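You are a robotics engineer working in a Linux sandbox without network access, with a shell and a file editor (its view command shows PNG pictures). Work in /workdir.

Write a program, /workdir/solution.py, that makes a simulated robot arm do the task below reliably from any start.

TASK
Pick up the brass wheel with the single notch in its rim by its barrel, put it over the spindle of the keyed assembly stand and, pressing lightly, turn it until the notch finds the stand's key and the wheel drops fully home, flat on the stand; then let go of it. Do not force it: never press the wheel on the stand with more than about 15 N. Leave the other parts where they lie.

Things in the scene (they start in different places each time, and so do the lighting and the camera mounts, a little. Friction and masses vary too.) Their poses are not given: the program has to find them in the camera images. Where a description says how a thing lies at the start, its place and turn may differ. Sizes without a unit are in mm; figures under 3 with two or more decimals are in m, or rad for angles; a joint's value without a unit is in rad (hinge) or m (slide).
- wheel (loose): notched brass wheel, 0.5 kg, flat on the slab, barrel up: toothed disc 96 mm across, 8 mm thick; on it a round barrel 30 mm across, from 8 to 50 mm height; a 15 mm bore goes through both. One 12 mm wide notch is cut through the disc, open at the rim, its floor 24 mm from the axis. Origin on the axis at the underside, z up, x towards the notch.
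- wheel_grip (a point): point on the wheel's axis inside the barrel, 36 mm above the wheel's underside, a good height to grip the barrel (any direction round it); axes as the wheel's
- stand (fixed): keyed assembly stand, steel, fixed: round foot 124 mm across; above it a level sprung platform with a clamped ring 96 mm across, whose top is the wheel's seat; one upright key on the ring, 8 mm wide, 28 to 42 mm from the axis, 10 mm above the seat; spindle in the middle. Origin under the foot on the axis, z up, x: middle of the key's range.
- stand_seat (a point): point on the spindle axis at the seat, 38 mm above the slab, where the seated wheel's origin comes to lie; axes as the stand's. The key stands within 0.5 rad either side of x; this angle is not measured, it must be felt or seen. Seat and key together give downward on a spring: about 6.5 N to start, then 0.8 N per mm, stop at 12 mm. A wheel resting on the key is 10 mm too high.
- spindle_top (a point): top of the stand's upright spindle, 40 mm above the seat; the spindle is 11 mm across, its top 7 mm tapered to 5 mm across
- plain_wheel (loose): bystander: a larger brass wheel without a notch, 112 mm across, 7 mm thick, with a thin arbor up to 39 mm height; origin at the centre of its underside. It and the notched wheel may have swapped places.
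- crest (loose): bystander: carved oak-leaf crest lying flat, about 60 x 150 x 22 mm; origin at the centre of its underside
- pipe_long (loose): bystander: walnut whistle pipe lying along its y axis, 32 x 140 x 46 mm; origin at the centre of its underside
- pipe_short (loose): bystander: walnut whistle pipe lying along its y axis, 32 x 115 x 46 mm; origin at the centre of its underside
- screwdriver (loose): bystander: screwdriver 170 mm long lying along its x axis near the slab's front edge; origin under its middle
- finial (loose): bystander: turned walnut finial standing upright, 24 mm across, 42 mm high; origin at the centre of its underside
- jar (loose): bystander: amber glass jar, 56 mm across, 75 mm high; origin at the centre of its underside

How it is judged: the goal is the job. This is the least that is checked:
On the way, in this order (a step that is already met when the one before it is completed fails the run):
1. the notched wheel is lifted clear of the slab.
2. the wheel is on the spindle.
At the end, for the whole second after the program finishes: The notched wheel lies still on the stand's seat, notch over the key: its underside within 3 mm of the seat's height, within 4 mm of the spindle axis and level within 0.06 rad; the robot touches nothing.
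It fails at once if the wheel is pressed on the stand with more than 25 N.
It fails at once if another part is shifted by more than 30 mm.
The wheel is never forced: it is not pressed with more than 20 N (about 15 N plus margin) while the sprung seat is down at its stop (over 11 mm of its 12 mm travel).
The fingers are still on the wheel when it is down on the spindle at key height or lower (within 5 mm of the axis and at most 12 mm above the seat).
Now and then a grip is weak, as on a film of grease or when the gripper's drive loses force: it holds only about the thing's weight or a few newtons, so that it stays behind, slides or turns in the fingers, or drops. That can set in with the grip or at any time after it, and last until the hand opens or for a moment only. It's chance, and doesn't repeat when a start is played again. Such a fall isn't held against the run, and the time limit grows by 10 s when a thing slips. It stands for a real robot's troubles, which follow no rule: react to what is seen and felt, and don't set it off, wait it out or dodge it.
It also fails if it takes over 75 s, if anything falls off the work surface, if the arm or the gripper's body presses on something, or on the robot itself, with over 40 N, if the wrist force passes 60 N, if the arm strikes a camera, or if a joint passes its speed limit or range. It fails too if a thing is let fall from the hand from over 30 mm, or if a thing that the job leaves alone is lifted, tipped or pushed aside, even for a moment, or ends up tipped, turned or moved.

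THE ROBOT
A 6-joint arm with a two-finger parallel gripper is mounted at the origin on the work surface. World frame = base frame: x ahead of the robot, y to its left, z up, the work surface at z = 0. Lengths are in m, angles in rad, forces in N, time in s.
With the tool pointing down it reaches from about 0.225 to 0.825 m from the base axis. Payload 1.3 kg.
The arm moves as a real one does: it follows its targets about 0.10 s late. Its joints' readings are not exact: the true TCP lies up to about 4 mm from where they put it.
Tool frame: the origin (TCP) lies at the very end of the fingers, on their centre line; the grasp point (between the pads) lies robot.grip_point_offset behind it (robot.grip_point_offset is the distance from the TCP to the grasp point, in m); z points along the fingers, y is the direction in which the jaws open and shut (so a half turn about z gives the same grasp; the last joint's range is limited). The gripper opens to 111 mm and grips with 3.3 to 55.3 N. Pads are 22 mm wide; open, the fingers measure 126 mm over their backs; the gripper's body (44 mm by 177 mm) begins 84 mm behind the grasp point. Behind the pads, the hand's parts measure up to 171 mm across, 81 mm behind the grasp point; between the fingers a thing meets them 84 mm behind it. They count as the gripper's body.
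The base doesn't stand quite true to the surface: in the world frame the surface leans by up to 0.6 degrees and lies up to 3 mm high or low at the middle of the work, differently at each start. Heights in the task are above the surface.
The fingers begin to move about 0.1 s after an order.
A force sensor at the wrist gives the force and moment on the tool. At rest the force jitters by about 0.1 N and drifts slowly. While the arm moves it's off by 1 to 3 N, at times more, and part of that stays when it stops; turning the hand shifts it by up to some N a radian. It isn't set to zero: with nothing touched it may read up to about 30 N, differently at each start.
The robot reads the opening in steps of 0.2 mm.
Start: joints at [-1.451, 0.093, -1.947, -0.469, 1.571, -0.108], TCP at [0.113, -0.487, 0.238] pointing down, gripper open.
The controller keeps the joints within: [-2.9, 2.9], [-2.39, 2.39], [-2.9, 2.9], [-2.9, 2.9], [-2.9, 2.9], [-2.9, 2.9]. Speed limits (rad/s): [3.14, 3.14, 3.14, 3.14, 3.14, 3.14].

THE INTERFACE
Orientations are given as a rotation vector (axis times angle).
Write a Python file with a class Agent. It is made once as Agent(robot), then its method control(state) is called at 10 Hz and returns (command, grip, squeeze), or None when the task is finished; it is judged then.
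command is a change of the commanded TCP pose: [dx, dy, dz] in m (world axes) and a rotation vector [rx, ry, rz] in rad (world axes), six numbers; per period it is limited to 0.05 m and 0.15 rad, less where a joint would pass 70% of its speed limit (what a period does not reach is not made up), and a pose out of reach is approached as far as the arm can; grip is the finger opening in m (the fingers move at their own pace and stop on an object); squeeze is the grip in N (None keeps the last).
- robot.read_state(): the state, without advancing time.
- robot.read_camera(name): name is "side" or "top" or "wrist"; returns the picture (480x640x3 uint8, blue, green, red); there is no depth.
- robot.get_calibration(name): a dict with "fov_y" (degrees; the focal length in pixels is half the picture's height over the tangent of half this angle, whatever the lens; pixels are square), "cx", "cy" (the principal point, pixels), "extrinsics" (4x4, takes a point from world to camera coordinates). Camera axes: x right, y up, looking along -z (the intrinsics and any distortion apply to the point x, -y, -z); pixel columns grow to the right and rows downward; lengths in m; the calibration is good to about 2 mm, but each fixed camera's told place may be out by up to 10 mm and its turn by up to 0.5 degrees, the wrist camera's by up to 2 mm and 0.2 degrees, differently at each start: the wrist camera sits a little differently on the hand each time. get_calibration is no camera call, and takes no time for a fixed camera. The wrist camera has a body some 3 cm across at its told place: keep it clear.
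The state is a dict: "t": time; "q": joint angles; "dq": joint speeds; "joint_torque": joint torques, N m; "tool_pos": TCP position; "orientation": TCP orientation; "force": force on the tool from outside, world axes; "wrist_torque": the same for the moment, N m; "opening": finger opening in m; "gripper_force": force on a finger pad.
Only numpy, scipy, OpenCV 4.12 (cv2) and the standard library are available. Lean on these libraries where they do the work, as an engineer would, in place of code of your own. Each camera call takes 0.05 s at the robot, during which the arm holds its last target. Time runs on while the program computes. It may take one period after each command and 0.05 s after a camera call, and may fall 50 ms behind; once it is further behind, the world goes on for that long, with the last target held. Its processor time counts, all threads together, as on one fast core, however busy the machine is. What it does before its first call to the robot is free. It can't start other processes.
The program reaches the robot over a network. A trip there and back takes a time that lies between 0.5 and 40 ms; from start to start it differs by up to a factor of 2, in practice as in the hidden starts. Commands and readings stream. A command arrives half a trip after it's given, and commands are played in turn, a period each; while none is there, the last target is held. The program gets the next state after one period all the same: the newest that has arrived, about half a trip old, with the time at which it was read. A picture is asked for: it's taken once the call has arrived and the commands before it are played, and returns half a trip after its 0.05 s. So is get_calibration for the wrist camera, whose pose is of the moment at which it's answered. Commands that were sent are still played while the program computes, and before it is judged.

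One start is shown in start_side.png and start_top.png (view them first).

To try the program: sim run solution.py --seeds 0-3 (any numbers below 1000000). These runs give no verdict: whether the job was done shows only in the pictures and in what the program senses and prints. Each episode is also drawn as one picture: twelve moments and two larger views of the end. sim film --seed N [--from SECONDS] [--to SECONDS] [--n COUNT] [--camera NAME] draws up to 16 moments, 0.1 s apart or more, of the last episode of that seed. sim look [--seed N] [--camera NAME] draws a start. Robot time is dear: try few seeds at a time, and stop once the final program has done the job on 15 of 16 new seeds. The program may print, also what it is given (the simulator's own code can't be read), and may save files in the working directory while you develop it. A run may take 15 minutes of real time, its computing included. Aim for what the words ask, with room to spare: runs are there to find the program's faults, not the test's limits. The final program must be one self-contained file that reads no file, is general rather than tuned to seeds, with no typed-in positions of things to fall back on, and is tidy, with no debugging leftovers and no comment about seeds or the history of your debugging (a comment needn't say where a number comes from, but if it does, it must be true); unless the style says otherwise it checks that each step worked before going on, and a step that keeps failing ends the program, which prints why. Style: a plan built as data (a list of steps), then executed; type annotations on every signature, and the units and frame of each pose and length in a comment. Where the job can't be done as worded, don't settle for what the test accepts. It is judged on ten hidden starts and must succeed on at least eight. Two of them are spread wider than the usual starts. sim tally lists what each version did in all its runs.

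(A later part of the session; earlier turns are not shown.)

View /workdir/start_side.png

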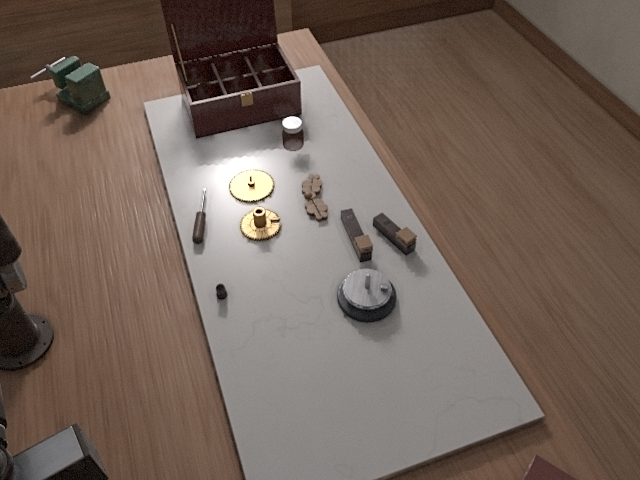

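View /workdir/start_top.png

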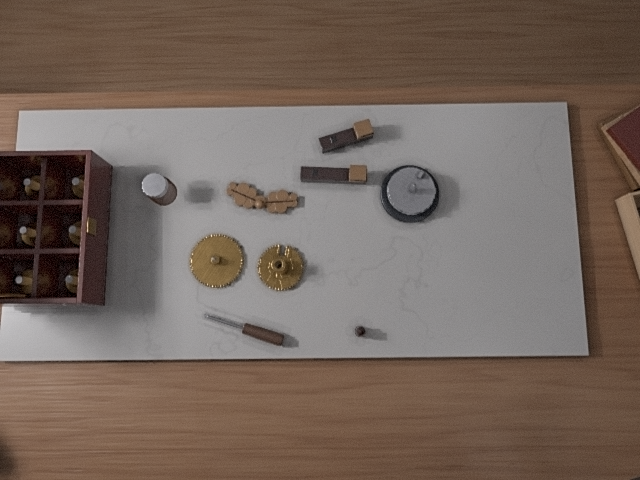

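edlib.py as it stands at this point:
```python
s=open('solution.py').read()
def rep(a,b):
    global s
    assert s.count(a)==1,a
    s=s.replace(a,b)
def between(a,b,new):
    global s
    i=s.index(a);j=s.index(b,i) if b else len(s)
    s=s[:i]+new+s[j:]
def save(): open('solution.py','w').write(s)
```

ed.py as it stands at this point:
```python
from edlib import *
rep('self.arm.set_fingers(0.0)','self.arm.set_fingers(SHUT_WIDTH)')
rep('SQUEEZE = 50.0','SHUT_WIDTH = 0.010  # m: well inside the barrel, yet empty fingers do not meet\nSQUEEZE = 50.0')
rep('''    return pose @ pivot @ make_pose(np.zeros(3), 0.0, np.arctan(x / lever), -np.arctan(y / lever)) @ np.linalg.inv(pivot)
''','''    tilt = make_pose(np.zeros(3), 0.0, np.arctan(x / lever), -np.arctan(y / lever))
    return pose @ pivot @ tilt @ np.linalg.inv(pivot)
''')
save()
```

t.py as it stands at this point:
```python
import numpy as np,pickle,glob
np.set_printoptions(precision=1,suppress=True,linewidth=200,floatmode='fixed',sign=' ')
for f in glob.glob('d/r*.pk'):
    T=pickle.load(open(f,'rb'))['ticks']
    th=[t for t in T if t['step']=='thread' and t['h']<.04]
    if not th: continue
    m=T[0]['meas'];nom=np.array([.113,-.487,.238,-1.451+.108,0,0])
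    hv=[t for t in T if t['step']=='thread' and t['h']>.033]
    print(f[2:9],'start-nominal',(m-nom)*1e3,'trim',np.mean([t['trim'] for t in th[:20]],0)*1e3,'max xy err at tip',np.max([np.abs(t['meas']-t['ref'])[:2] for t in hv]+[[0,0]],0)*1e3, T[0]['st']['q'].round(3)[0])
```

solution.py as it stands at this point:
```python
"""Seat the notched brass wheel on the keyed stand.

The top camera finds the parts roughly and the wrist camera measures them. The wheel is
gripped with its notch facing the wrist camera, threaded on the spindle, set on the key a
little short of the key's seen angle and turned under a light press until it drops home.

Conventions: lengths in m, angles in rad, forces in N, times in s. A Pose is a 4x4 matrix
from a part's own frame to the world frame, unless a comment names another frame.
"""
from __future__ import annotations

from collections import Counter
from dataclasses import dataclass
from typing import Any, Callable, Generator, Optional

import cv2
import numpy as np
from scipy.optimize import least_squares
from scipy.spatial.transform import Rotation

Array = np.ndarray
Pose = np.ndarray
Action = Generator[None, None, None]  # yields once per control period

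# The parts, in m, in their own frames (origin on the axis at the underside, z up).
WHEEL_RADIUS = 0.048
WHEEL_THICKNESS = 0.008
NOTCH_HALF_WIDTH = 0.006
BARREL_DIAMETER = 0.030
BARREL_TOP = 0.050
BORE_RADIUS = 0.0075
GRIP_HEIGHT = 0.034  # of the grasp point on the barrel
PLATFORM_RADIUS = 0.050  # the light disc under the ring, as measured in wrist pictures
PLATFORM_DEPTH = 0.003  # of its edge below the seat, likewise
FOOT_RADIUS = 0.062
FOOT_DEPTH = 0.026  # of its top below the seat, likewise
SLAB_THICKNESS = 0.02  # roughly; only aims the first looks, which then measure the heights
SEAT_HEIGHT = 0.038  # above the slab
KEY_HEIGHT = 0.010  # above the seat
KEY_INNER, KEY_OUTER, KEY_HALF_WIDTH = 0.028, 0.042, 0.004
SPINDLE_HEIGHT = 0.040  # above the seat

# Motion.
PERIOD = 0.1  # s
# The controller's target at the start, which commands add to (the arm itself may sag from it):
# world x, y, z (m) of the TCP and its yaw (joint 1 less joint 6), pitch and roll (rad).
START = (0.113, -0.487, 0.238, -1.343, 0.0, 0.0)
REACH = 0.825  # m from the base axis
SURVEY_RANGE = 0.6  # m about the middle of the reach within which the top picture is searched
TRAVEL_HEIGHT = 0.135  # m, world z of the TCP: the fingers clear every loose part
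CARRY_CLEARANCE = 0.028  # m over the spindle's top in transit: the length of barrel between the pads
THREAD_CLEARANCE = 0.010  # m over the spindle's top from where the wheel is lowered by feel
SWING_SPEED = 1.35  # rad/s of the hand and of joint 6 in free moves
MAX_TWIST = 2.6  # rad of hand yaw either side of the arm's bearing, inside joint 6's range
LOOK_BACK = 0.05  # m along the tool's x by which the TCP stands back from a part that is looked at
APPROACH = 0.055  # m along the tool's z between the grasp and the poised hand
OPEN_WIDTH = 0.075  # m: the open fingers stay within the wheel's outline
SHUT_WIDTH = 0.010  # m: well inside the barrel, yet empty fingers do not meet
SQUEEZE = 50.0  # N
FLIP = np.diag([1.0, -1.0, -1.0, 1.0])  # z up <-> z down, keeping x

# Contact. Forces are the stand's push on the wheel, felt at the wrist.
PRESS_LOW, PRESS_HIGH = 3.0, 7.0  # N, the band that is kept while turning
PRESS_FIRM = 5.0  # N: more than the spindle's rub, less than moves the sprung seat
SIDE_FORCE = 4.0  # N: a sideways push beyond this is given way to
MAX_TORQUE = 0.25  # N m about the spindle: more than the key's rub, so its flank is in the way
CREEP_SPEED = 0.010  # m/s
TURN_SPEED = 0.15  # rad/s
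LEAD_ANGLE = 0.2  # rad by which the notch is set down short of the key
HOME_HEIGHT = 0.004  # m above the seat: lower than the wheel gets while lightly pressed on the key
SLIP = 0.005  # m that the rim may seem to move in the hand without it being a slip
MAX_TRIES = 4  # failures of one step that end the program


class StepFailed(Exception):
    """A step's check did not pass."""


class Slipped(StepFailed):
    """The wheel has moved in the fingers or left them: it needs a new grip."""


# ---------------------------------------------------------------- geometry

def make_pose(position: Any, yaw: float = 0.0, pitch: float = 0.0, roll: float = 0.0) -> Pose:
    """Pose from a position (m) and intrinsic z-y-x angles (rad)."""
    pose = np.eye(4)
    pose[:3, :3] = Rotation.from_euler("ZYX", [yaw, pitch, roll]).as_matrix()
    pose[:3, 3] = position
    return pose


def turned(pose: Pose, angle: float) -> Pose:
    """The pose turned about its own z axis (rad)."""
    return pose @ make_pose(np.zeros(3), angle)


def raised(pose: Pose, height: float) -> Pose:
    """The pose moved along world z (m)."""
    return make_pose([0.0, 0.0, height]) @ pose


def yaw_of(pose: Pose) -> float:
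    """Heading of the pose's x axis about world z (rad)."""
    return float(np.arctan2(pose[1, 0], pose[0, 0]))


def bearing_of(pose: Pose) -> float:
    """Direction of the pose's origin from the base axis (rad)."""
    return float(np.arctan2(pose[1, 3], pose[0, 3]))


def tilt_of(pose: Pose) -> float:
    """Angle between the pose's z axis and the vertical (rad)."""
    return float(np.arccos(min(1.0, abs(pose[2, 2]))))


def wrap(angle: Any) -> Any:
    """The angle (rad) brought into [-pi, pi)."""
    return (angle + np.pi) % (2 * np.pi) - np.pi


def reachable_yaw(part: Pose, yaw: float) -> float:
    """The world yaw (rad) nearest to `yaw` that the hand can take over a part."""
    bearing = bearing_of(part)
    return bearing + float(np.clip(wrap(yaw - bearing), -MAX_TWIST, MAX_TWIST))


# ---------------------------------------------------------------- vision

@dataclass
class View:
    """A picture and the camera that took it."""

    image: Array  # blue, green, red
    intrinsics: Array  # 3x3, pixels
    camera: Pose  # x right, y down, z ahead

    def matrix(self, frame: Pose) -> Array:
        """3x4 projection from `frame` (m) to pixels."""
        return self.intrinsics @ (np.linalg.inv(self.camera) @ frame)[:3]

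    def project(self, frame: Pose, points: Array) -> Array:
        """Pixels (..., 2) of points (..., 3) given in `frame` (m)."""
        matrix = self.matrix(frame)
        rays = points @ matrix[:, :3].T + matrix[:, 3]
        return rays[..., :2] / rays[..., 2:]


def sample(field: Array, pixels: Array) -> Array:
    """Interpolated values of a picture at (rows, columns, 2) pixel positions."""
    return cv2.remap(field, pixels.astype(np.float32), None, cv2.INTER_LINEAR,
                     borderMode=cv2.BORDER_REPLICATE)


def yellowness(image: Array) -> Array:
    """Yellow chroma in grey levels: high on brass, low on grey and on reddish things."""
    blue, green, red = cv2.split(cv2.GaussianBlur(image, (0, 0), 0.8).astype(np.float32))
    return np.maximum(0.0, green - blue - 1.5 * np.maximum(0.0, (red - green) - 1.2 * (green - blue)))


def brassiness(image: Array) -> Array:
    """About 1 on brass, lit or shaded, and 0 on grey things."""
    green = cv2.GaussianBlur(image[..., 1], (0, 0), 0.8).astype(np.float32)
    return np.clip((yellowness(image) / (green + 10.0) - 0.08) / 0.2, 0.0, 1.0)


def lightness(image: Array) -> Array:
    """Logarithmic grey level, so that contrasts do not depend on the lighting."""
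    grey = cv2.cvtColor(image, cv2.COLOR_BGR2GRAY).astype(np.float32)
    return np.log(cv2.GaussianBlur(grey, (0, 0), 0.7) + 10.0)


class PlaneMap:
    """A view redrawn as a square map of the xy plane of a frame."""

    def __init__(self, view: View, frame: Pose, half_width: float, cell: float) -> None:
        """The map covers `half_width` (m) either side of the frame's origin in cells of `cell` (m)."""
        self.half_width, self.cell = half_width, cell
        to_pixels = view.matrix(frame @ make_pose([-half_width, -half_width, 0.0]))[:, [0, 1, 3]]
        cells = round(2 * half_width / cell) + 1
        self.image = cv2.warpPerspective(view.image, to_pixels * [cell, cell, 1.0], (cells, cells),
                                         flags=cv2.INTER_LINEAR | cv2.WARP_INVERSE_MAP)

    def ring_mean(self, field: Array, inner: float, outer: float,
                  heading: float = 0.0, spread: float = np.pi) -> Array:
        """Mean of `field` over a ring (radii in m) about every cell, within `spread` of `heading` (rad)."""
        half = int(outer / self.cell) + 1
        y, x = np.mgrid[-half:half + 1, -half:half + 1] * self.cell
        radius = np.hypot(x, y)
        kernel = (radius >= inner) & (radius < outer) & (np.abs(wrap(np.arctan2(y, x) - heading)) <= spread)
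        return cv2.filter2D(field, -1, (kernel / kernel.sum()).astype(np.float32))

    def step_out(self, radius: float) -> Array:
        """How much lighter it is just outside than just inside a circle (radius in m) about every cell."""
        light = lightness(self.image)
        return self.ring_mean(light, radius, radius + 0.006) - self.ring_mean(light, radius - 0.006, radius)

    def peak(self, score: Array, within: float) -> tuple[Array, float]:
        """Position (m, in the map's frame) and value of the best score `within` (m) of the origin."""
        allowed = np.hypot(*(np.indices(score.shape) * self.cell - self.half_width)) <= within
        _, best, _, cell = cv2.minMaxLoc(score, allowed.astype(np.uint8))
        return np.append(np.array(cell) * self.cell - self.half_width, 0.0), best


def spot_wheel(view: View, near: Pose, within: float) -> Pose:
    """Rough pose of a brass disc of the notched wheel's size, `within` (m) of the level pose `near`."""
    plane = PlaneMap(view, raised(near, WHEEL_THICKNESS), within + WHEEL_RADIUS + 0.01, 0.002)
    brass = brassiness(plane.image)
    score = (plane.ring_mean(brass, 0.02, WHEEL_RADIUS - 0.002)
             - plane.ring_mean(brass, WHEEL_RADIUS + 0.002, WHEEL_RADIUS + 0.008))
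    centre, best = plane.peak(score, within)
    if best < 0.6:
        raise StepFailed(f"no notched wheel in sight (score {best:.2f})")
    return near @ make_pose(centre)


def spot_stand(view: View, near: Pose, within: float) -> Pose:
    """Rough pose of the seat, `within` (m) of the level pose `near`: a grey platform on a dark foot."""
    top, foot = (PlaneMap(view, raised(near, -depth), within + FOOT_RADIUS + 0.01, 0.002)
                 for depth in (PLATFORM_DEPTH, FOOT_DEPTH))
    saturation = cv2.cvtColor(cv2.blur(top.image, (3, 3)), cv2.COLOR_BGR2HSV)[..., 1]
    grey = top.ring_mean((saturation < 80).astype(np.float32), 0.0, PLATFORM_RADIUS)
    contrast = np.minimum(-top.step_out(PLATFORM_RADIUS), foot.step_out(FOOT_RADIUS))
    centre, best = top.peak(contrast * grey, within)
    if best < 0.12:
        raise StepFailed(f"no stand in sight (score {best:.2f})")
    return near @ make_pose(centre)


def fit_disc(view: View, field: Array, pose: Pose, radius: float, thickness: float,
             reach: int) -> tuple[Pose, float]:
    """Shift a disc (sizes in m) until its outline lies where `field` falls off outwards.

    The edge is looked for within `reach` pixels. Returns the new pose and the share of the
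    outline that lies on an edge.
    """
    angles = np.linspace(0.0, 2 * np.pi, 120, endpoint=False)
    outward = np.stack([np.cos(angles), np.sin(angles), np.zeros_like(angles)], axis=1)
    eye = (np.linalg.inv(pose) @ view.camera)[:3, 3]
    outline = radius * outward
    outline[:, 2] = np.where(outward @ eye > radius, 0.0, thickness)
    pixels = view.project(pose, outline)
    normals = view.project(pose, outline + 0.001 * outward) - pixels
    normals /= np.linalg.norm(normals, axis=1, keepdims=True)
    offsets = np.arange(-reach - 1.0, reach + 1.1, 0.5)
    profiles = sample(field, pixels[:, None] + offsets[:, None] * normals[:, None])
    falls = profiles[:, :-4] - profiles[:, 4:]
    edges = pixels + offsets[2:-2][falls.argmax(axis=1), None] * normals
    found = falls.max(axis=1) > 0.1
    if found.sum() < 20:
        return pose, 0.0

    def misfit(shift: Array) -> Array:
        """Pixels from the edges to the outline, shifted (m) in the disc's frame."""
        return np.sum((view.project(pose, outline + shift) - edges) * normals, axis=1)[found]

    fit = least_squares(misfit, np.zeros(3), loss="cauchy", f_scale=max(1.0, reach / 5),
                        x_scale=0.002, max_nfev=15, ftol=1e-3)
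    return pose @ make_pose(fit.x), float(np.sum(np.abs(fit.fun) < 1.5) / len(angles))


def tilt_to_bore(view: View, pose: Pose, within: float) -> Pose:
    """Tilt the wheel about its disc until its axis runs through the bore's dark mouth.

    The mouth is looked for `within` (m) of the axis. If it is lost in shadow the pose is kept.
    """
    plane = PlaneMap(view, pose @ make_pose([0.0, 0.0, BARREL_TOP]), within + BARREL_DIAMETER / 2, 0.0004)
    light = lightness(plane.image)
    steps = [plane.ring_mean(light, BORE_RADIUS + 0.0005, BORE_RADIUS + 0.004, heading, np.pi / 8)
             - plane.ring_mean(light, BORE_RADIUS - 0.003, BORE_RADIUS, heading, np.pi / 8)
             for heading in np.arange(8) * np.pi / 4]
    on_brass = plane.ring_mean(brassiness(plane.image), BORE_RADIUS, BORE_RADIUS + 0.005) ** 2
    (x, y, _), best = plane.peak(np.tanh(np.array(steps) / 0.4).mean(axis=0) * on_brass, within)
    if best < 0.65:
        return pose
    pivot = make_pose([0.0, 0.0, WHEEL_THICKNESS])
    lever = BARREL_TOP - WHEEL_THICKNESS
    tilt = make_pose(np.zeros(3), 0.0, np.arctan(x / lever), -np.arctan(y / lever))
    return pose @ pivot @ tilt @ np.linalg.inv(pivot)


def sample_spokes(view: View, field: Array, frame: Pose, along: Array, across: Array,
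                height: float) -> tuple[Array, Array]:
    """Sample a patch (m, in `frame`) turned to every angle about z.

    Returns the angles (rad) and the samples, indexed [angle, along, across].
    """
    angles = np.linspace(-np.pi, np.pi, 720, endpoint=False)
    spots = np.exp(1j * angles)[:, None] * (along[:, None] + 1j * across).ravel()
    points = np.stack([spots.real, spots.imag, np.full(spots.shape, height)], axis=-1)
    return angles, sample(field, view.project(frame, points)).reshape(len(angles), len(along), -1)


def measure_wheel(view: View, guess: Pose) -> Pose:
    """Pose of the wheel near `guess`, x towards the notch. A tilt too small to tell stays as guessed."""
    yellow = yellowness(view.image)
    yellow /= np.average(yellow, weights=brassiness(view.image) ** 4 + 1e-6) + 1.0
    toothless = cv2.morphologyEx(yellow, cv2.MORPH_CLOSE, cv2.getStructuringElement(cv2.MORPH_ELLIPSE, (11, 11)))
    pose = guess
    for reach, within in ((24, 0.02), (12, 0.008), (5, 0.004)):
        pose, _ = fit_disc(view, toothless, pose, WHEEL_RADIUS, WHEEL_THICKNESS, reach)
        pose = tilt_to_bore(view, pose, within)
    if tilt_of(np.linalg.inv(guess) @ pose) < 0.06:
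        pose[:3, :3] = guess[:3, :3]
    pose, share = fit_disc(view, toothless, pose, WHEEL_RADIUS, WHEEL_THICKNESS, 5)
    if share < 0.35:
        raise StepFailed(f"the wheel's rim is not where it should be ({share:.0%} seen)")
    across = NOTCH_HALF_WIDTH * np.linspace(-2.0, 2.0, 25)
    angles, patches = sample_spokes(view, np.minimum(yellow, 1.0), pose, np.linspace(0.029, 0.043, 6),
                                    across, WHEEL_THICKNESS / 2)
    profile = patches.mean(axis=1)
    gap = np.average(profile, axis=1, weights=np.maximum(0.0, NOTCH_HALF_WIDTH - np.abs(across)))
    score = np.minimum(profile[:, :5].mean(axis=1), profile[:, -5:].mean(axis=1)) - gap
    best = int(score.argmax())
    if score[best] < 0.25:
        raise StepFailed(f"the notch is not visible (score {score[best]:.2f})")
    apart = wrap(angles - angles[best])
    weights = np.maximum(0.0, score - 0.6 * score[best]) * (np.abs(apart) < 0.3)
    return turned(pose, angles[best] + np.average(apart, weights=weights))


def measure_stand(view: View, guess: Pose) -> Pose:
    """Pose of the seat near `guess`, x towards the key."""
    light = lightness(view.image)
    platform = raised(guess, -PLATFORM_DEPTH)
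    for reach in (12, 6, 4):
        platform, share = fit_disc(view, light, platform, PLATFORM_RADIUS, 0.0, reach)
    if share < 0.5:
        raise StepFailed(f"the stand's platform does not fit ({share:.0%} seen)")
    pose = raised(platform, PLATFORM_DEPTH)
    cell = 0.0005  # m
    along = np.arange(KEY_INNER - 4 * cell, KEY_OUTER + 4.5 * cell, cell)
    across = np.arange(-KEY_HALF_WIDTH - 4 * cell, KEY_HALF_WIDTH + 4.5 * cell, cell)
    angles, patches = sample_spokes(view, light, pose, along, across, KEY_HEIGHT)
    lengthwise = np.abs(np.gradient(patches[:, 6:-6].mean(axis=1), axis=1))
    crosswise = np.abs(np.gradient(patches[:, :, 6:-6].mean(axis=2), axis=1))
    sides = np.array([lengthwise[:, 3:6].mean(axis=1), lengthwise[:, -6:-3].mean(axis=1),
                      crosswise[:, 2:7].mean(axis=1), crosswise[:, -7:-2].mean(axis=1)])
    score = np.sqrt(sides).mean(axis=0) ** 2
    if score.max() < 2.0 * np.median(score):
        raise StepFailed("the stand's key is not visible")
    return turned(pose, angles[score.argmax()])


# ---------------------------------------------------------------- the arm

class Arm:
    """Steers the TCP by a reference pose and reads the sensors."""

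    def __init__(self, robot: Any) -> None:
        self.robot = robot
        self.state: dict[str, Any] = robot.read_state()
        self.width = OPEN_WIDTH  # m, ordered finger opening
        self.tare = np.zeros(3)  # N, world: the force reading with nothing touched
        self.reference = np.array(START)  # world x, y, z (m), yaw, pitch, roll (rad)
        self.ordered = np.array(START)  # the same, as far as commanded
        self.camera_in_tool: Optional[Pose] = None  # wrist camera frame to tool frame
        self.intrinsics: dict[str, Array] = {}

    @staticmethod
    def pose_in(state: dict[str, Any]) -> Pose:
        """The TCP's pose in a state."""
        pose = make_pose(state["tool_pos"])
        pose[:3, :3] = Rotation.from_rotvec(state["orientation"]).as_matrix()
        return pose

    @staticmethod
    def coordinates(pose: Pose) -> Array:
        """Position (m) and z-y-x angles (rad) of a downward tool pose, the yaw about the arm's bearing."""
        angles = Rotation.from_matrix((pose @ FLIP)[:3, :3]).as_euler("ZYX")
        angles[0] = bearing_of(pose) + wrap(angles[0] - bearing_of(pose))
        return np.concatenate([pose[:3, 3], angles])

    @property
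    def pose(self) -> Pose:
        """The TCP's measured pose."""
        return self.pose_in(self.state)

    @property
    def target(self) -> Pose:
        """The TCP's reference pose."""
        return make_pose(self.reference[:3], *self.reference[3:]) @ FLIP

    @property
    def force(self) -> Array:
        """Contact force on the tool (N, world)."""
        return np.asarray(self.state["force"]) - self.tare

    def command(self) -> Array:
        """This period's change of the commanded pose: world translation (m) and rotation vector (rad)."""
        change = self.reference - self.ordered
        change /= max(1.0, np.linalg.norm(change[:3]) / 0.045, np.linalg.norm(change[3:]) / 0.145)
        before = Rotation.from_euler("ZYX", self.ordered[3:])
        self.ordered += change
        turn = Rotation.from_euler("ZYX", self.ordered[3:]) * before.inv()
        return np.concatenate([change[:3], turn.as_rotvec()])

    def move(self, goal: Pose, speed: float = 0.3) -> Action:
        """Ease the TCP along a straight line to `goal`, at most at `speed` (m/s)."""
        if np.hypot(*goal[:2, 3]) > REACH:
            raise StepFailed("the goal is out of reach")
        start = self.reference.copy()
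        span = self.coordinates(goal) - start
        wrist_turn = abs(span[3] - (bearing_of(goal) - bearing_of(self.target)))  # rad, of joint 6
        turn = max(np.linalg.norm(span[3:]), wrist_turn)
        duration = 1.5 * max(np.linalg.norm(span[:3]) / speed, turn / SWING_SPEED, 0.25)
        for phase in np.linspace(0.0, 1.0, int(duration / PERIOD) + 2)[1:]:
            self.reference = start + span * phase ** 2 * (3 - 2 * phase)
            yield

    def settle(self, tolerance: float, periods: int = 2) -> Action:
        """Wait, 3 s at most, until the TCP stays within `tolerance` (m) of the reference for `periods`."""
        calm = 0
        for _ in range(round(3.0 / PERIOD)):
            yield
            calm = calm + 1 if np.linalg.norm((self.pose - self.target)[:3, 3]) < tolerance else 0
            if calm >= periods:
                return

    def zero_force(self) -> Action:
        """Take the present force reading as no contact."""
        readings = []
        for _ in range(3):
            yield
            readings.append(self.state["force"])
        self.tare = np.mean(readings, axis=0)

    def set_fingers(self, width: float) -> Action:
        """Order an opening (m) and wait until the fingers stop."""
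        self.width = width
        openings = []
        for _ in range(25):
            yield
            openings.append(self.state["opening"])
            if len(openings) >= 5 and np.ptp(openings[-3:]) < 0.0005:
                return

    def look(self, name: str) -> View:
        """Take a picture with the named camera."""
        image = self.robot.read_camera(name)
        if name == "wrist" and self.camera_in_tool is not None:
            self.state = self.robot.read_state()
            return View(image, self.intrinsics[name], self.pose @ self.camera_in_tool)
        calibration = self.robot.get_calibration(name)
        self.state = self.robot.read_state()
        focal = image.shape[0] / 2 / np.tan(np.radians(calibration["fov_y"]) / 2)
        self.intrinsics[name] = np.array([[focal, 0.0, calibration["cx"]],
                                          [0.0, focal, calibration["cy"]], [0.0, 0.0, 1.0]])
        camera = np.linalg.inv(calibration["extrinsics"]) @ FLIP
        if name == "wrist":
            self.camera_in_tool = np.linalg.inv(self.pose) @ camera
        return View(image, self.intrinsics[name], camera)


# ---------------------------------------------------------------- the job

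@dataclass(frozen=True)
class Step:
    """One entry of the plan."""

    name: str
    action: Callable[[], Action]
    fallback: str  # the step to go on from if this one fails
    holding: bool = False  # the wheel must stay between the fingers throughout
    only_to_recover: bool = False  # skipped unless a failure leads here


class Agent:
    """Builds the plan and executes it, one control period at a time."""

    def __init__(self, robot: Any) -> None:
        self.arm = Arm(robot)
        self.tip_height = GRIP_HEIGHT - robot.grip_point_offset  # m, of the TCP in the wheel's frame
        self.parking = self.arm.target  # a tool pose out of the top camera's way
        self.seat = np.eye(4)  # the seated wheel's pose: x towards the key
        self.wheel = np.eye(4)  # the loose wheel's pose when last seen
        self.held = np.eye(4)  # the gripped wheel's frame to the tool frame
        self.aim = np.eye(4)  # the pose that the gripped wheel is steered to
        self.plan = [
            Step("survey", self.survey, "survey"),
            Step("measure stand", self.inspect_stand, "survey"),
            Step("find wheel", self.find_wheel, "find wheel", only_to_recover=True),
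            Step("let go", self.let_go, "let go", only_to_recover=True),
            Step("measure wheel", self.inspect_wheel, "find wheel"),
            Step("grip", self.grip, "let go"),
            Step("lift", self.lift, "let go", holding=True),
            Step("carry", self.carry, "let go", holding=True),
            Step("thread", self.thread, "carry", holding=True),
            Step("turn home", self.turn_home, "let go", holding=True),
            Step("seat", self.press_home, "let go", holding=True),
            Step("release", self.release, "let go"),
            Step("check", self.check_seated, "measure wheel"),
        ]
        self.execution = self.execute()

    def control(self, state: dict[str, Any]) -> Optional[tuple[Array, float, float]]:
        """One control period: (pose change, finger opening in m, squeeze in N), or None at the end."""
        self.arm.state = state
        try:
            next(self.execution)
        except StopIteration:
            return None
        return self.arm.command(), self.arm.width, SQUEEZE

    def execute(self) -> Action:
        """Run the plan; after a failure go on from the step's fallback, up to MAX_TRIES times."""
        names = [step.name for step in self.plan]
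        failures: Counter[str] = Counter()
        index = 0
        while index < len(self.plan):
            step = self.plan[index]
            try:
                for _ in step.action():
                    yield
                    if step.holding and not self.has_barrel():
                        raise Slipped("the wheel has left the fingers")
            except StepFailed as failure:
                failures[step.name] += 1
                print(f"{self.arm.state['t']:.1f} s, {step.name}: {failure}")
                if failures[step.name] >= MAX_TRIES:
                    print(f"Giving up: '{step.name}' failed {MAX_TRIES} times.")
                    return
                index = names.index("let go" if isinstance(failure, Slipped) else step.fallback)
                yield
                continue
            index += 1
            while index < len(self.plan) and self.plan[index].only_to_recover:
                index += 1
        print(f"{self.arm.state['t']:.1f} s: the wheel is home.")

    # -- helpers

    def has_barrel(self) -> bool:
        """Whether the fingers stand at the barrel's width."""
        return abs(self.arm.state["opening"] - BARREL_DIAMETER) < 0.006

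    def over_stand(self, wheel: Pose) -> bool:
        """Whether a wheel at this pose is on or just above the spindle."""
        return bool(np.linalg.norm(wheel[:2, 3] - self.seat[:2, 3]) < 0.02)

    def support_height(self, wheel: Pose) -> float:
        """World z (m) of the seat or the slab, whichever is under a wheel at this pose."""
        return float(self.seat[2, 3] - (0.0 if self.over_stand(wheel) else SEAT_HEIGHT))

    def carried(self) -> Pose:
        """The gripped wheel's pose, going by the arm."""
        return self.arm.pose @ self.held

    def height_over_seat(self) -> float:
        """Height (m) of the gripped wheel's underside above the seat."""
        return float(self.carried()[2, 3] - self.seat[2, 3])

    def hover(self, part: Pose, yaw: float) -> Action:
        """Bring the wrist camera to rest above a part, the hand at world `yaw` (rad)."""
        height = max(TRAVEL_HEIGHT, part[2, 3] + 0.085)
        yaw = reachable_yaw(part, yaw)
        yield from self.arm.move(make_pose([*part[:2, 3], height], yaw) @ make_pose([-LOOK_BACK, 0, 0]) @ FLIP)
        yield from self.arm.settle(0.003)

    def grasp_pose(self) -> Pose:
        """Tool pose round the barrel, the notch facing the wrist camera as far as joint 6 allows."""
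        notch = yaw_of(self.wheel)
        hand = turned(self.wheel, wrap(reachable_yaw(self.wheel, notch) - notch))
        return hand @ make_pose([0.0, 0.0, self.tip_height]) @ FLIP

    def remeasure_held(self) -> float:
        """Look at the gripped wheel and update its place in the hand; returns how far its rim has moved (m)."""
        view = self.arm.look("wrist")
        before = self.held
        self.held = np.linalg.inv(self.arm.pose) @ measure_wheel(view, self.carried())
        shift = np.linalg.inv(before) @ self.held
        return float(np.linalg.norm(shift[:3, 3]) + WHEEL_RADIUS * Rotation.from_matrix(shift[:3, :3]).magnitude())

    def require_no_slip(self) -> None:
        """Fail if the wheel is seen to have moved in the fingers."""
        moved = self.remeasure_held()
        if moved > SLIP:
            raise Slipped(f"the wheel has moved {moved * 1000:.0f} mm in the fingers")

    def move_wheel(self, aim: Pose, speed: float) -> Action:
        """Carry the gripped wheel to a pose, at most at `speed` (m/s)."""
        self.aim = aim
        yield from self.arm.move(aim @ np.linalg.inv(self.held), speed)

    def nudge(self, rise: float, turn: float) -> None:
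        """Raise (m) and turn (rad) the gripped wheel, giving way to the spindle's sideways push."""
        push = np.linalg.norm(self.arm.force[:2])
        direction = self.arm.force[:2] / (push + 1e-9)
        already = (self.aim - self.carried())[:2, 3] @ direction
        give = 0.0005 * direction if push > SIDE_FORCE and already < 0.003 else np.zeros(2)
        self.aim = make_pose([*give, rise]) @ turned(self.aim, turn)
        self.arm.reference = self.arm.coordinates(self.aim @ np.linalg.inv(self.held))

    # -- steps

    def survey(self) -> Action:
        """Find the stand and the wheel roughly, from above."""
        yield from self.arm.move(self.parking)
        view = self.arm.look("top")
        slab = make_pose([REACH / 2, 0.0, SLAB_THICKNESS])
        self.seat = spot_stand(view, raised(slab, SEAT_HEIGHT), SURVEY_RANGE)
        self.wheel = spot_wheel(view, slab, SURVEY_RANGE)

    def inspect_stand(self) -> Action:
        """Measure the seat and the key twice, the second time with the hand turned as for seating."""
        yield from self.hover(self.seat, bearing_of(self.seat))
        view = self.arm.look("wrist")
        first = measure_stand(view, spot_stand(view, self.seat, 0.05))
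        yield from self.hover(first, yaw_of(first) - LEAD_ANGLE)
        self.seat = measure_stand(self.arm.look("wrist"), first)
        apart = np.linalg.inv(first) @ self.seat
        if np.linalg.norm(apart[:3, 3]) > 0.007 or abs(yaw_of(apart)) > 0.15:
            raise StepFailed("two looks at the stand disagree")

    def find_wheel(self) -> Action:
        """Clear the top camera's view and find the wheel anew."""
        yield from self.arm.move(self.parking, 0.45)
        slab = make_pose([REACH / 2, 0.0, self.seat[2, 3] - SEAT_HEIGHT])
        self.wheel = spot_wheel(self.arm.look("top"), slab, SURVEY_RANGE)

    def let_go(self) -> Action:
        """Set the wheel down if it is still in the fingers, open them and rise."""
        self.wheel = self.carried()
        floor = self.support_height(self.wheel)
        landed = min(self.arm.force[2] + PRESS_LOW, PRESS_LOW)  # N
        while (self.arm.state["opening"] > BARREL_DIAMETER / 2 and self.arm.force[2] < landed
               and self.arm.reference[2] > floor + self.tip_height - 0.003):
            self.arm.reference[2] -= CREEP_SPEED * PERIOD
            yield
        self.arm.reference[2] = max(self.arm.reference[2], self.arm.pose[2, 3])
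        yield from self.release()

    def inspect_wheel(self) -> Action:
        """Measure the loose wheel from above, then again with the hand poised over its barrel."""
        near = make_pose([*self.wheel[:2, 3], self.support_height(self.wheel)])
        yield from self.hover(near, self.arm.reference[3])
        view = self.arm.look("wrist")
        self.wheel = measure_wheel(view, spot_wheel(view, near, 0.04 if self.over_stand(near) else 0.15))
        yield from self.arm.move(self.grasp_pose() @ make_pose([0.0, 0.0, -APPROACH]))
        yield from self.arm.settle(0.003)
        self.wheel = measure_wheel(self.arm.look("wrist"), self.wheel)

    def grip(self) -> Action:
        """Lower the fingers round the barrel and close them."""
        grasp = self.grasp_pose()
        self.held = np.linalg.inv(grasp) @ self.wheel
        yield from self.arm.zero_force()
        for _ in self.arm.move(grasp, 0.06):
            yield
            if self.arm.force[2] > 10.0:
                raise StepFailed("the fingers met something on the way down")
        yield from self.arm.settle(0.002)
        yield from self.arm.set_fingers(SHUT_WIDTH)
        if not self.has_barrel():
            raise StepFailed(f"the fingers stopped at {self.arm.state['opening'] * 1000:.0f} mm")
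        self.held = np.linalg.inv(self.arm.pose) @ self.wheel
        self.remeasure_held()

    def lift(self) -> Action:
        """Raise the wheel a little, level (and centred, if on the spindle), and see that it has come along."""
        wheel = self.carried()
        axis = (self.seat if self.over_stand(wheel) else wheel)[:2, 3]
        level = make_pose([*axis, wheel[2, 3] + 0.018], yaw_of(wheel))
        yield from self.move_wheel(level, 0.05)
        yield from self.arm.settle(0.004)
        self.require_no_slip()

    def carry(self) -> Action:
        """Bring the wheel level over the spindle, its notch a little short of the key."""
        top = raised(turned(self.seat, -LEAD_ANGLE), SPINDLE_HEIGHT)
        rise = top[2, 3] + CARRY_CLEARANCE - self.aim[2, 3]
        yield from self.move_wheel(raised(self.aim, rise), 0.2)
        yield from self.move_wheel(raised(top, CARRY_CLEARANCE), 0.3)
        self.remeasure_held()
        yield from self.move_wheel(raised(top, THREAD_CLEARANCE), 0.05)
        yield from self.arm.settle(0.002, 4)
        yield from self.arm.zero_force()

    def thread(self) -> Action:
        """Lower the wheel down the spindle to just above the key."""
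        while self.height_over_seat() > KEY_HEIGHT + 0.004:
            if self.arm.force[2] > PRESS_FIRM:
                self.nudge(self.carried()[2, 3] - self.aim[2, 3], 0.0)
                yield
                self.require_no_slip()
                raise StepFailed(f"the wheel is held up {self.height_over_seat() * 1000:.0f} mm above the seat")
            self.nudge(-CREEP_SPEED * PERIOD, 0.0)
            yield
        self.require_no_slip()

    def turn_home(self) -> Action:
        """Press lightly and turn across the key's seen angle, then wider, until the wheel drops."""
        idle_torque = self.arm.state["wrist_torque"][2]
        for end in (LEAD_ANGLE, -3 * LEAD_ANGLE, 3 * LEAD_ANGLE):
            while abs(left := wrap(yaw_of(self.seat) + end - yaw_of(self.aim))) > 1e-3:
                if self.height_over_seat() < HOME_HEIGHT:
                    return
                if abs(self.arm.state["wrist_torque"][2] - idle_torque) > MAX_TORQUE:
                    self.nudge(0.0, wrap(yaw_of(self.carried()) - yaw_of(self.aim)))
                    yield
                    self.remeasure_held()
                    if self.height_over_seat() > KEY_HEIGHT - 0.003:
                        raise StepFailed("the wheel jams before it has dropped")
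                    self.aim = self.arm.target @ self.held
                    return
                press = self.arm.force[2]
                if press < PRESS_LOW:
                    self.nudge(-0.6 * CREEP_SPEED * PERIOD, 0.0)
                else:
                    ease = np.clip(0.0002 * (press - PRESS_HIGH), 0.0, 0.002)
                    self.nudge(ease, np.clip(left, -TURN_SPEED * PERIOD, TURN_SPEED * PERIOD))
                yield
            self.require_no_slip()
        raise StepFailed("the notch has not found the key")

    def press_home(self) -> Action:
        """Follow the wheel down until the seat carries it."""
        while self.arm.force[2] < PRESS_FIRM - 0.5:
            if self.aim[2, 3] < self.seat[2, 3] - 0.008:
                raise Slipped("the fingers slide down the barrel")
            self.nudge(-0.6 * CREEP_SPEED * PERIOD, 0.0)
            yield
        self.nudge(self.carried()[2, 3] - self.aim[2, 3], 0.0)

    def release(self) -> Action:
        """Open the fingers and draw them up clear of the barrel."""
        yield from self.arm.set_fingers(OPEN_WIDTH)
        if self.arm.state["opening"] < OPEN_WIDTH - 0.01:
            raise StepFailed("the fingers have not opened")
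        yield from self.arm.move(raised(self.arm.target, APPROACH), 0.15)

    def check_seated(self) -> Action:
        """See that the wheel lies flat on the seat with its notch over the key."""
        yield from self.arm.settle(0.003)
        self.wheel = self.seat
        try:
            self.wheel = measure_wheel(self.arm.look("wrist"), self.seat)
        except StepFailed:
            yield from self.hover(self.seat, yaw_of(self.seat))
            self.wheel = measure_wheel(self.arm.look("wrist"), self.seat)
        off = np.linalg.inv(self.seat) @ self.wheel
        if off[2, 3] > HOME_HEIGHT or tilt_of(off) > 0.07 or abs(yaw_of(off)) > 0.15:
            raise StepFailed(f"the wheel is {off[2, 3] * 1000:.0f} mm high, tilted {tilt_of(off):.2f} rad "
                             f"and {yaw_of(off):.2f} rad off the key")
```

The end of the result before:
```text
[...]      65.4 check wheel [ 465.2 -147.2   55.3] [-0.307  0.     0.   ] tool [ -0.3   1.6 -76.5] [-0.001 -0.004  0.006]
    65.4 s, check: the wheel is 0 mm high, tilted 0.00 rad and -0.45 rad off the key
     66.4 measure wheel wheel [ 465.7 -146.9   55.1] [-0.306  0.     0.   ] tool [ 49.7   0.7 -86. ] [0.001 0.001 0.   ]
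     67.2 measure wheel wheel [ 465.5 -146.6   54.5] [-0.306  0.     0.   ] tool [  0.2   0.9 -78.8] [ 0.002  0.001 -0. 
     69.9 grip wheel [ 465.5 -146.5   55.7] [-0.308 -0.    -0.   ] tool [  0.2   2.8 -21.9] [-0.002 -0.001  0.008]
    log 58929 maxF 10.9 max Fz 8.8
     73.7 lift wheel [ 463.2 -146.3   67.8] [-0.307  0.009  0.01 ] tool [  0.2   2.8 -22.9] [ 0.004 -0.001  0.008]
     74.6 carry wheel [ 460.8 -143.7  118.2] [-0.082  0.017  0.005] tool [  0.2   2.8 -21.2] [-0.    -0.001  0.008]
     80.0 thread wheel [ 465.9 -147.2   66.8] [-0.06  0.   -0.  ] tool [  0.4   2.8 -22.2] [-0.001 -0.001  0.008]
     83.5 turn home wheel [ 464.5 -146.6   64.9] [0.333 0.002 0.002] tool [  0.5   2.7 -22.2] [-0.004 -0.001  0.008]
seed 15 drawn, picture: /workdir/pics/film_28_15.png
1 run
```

```bash
cd /workdir; cat > ed.py <<'E'
from edlib import *
between('        if off[2, 3] > HOME_HEIGHT',None,'''        if off[2, 3] > 0.003 or tilt_of(off) > 0.07:
            raise StepFailed(f"the wheel is {off[2, 3] * 1000:.0f} mm high and tilted {tilt_of(off):.2f} rad")
''')
rep('See that the wheel lies flat on the seat with its notch over the key.','See that the wheel lies flat on the seat, which it only can with its notch over the key.')
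rep('''    holding: bool = False  # the wheel must stay between the fingers throughout
''','''    on_slip: Optional[str] = None  # the same after a slip; set where the wheel must stay in the fingers
''')
between('            Step("lift"','            Step("release"','''            Step("lift", self.lift, "let go", on_slip="let go"),
            Step("carry", self.carry, "let go", on_slip="let go"),
            Step("thread", self.thread, "carry", on_slip="let go"),
            Step("turn home", self.turn_home, "release", on_slip="release"),
            Step("seat", self.press_home, "release", on_slip="release"),
''')
rep('if step.holding and','if step.on_slip and')
rep('names.index("let go" if','names.index(step.on_slip if')
rep('''    @staticmethod
    def pose_in(state: dict[str, Any]) -> Pose:
        """The TCP's pose in a state."""
        pose = make_pose(state["tool_pos"])
        pose[:3, :3] = Rotation.from_rotvec(state["orientation"]).as_matrix()
        return pose

''','')
rep('''        return self.pose_in(self.state)
''','''        pose = make_pose(self.state["tool_pos"])
        pose[:3, :3] = Rotation.from_rotvec(self.state["orientation"]).as_matrix()
        return pose
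''')
rep('''        return float(np.linalg.norm(shift[:3, 3]) + WHEEL_RADIUS * Rotation.from_matrix(shift[:3, :3]).magnitude())
''','''        angle = Rotation.from_matrix(shift[:3, :3]).magnitude()
        return float(np.linalg.norm(shift[:3, 3]) + WHEEL_RADIUS * angle)
''')
rep("PRESS_FIRM - 0.5","PRESS_FIRM")
rep('''    def require_no_slip(self) -> None:
        """Fail if the wheel is seen to have moved in the fingers."""
        moved = self.remeasure_held()
''','''    def require_no_slip(self) -> None:
        """Fail if the wheel is seen to have moved in the fingers, or is no longer seen there."""
        try:
            moved = self.remeasure_held()
        except StepFailed as failure:
            raise Slipped(str(failure)) from failure
''')
save()
E
python3 ed.py; sed -i 's/s.arm.coordinates(Arm.pose_in(st))/s.arm.coordinates(s.arm.pose)/' wrap.txt; sed -n 283,335p solution.py
cat > t.py <<'E'
import numpy as np,pickle,glob,cv2
src=open('solution.py').read()
src=src.replace("    if score.max() < 2.0","    far=np.abs(wrap(angles-angles[score.argmax()]))>.15;OUT.append('key %.1f/%.1f sh %.2f'%(score.max()/np.median(score),score[far].max()/np.median(score),share))\n    if score.max() < 2.0")
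src=src.replace("    if score[best] < 0.25","    OUT.append('n%.2f/%.2f r%.2f'%(score[best],score[np.abs(wrap(angles-angles[best]))>.3].max(),share))\n    if score[best] < 0.25")
src=src.replace("    if best < 0.12","    OUT.append('S%.2f'%best)\n    if best < 0.12").replace("    if best < 0.6:","    OUT.append('W%.2f'%best)\n    if best < 0.6:")
open('tmp_s.py','w').write(src+'\nOUT=[]\n')
from tmp_s import *
for f in glob.glob('d/r*.pk'):
    L=pickle.load(open(f,'rb'));OUT.clear()
    v=View(*L['views'][0][3:6]);sl=make_pose([.41,0,.02]);spot_wheel(v,sl,.6);g=spot_stand(v,raised(sl,.038),.6);spot_stand(View(*L['views'][1][3:6]),g,.05)
    for k,i,g,p in L['fits'][:8]:
        try: (measure_wheel if k=='wheel' else measure_stand)(View(*L['views'][i][3:6]),g)
        except StepFailed as e: OUT.append('FAIL')
    print(f[3:8],' | '.join(OUT))
E
python3 t.py
```

```text
def sample_spokes(view: View, field: Array, frame: Pose, along: Array, across: Array,
                height: float) -> tuple[Array, Array]:
    """Sample a patch (m, in `frame`) turned to every angle about z.

    Returns the angles (rad) and the samples, indexed [angle, along, across].
    """
    angles = np.linspace(-np.pi, np.pi, 720, endpoint=False)
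    spots = np.exp(1j * angles)[:, None] * (along[:, None] + 1j * across).ravel()
    points = np.stack([spots.real, spots.imag, np.full(spots.shape, height)], axis=-1)
    return angles, sample(field, view.project(frame, points)).reshape(len(angles), len(along), -1)


def measure_wheel(view: View, guess: Pose) -> Pose:
    """Pose of the wheel near `guess`, x towards the notch. A tilt too small to tell stays as guessed."""
    yellow = yellowness(view.image)
    yellow /= np.average(yellow, weights=brassiness(view.image) ** 4 + 1e-6) + 1.0
    toothless = cv2.morphologyEx(yellow, cv2.MORPH_CLOSE, cv2.getStructuringElement(cv2.MORPH_ELLIPSE, (11, 11)))
    pose = guess
    for reach, within in ((24, 0.02), (12, 0.008), (5, 0.004)):
        pose, _ = fit_disc(view, toothless, pose, WHEEL_RADIUS, WHEEL_THICKNESS, reach)
        pose = tilt_to_bore(view, pose, within)
    if tilt_of(np.linalg.inv(guess) @ pose) < 0.06:
        pose[:3, :3] = guess[:3, :3]
    pose, share = fit_disc(view, toothless, pose, WHEEL_RADIUS, WHEEL_THICKNESS, 5)
    if share < 0.35:
        raise StepFailed(f"the wheel's rim is not where it should be ({share:.0%} seen)")
    across = NOTCH_HALF_WIDTH * np.linspace(-2.0, 2.0, 25)
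    angles, patches = sample_spokes(view, np.minimum(yellow, 1.0), pose, np.linspace(0.029, 0.043, 6),
                                    across, WHEEL_THICKNESS / 2)
    profile = patches.mean(axis=1)
    gap = np.average(profile, axis=1, weights=np.maximum(0.0, NOTCH_HALF_WIDTH - np.abs(across)))
    score = np.minimum(profile[:, :5].mean(axis=1), profile[:, -5:].mean(axis=1)) - gap
    best = int(score.argmax())
    if score[best] < 0.25:
        raise StepFailed(f"the notch is not visible (score {score[best]:.2f})")
    apart = wrap(angles - angles[best])
    weights = np.maximum(0.0, score - 0.6 * score[best]) * (np.abs(apart) < 0.3)
    return turned(pose, angles[best] + np.average(apart, weights=weights))


def measure_stand(view: View, guess: Pose) -> Pose:
    """Pose of the seat near `guess`, x towards the key."""
    light = lightness(view.image)
    platform = raised(guess, -PLATFORM_DEPTH)
    for reach in (12, 6, 4):
        platform, share = fit_disc(view, light, platform, PLATFORM_RADIUS, 0.0, reach)
    if share < 0.5:
        raise StepFailed(f"the stand's platform does not fit ({share:.0%} seen)")
    pose = raised(platform, PLATFORM_DEPTH)
    cell = 0.0005  # m
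    along = np.arange(KEY_INNER - 4 * cell, KEY_OUTER + 4.5 * cell, cell)
    across = np.arange(-KEY_HALF_WIDTH - 4 * cell, KEY_HALF_WIDTH + 4.5 * cell, cell)
    angles, patches = sample_spokes(view, light, pose, along, across, KEY_HEIGHT)
13689 W0.93 | S0.73 | S0.57 | key 42.5/21.3 sh 0.99 | key 39.4/20.4 sh 0.97 | n0.59/0.04 r0.85 | n0.61/0.04 r0.81 | n0.64/0.29 r0.58 | n0.66/0.28 r0.62 | n0.98/0.36 r0.71 | n0.97/0.06 r0.83
45372 W0.92 | S0.73 | S0.58 | key 37.6/13.2 sh 0.99 | key 38.8/12.3 sh 1.00 | n0.85/0.05 r0.72 | n0.84/0.06 r0.76 | n0.86/0.38 r0.62 | n0.89/0.40 r0.63 | n0.85/0.37 r0.65 | n0.90/0.03 r0.85
12121 W0.89 | S0.59 | S0.41 | key 57.2/13.2 sh 0.99 | key 45.6/11.5 sh 0.97 | n0.74/0.04 r0.78 | n0.75/0.08 r0.86 | n0.75/0.40 r0.67 | n0.78/0.40 r0.67 | n0.86/0.40 r0.70 | n0.82/0.03 r0.89
1042. W0.91 | S0.75 | S0.60 | key 38.6/15.7 sh 0.93 | key 47.7/20.0 sh 0.97 | n0.80/0.01 r0.82 | n0.80/0.05 r0.88 | n0.79/0.32 r0.64 | n0.85/0.32 r0.67 | n0.82/0.02 r0.88 | n0.82/0.05 r0.82
58929 W0.85 | S0.51 | S0.53 | key 45.7/18.3 sh 1.00 | key 56.8/19.6 sh 0.98 | n0.73/0.04 r0.86 | n0.72/0.02 r0.78 | n0.71/0.39 r0.67 | n0.75/0.39 r0.68 | n0.93/0.31 r0.62 | n0.78/0.32 r0.68
26643 W0.92 | S0.74 | S0.43 | key 39.0/11.9 sh 1.00 | key 39.8/12.4 sh 0.97 | n0.63/0.06 r0.84 | n0.60/0.02 r0.82 | n0.61/0.40 r0.62 | n0.64/0.41 r0.63 | n0.76/0.35 r0.64 | n0.72/0.03 r0.83
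74430 W0.89 | S0.53 | S0.47 | key 49.5/21.8 sh 1.00 | key 46.2/20.3 sh 1.00 | n0.65/0.03 r0.81 | n0.69/0.04 r0.85 | n0.71/0.37 r0.61 | n0.70/0.39 r0.68 | n0.71/0.02 r0.80 | n0.68/0.04 r0.86
40116 W0.87 | S0.49 | S0.69 | key 52.3/22.1 sh 0.99 | key 48.4/21.8 sh 0.97 | n0.72/0.05 r0.86 | n0.72/0.06 r0.82 | n0.73/0.43 r0.63 | n0.80/0.44 r0.67 | n0.97/0.41 r0.63 | n0.96/0.04 r0.78
78740 W0.93 | S0.71 | S0.42 | key 36.7/12.9 sh 0.98 | key 45.6/15.5 sh 0.98 | n0.48/0.00 r0.86 | n0.48/0.00 r0.85 | n0.54/0.39 r0.67 | n0.50/0.39 r0.66 | n0.88/0.30 r0.68 | n0.75/0.31 r0.72
6189. W0.67 | S0.46 | S0.59 | key 39.2/16.7 sh 0.99 | key 39.1/14.4 sh 1.00 | n0.77/0.04 r0.84 | n0.78/0.04 r0.83 | n0.79/0.39 r0.62 | n0.82/0.38 r0.62 | n0.84/0.34 r0.62 | n0.79/0.30 r0.62
81554 W0.89 | S0.53 | S0.48 | key 50.7/22.8 sh 1.00 | key 48.9/22.6 sh 1.00 | n0.65/0.03 r0.81 | n0.69/0.06 r0.85 | n0.70/0.37 r0.62 | n0.73/0.36 r0.60 | n0.78/0.42 r0.66 | n0.76/0.42 r0.62
79707 W0.92 | S0.80 | S0.69 | key 53.0/16.3 sh 1.00 | key 64.4/20.5 sh 0.99 | n0.54/0.00 r0.85 | n0.59/0.00 r0.84 | n0.62/0.51 r0.66 | n0.61/0.52 r0.64 | n0.95/0.36 r0.63 | n0.95/0.03 r0.86
16433 W0.93 | S0.79 | S0.62 | key 49.8/17.2 sh 0.99 | key 46.7/19.7 sh 1.00 | n0.75/0.02 r0.89 | n0.76/0.05 r0.82 | n0.77/0.39 r0.62 | n0.81/0.38 r0.56 | n0.67/0.36 r0.62 | n0.80/0.06 r0.88
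65922 W0.86 | S0.58 | S0.58 | key 37.5/14.4 sh 0.99 | key 37.6/15.0 sh 0.97 | n0.76/0.03 r0.85 | n0.73/0.02 r0.88 | n0.75/0.43 r0.68 | n0.77/0.43 r0.69 | n0.96/0.52 r0.68 | n0.93/0.52 r0.66
83692 W0.90 | S0.79 | S0.69 | key 41.6/10.3 sh 1.00 | key 47.6/14.4 sh 1.00 | n0.80/0.03 r0.85 | n0.77/0.04 r0.88 | n0.77/0.33 r0.68 | n0.85/0.34 r0.66 | n0.79/0.05 r0.71 | n0.79/0.05 r0.72
57168 W0.86 | S0.58 | S0.59 | key 37.4/14.0 sh 1.00 | key 38.0/16.3 sh 0.98 | n0.76/0.03 r0.81 | n0.74/0.01 r0.86 | n0.76/0.42 r0.66 | n0.77/0.42 r0.72 | n0.96/0.50 r0.68 | n0.91/0.54 r0.65
98790 W0.93 | S0.67 | S0.63 | key 43.1/17.7 sh 0.99 | key 45.6/17.5 sh 1.00 | n0.83/0.02 r0.82 | n0.82/0.04 r0.78 | n0.79/0.37 r0.59 | n0.84/0.40 r0.58 | n0.91/0.47 r0.53 | n0.91/0.50 r0.53
45622 W0.91 | S0.70 | S0.63 | key 39.3/15.7 sh 0.99 | key 33.3/13.9 sh 1.00 | n0.68/0.00 r0.85 | n0.54/0.00 r0.89 | n0.55/0.43 r0.69 | n0.56/0.42 r0.69 | n0.97/0.39 r0.68 | n0.97/0.04 r0.78
```

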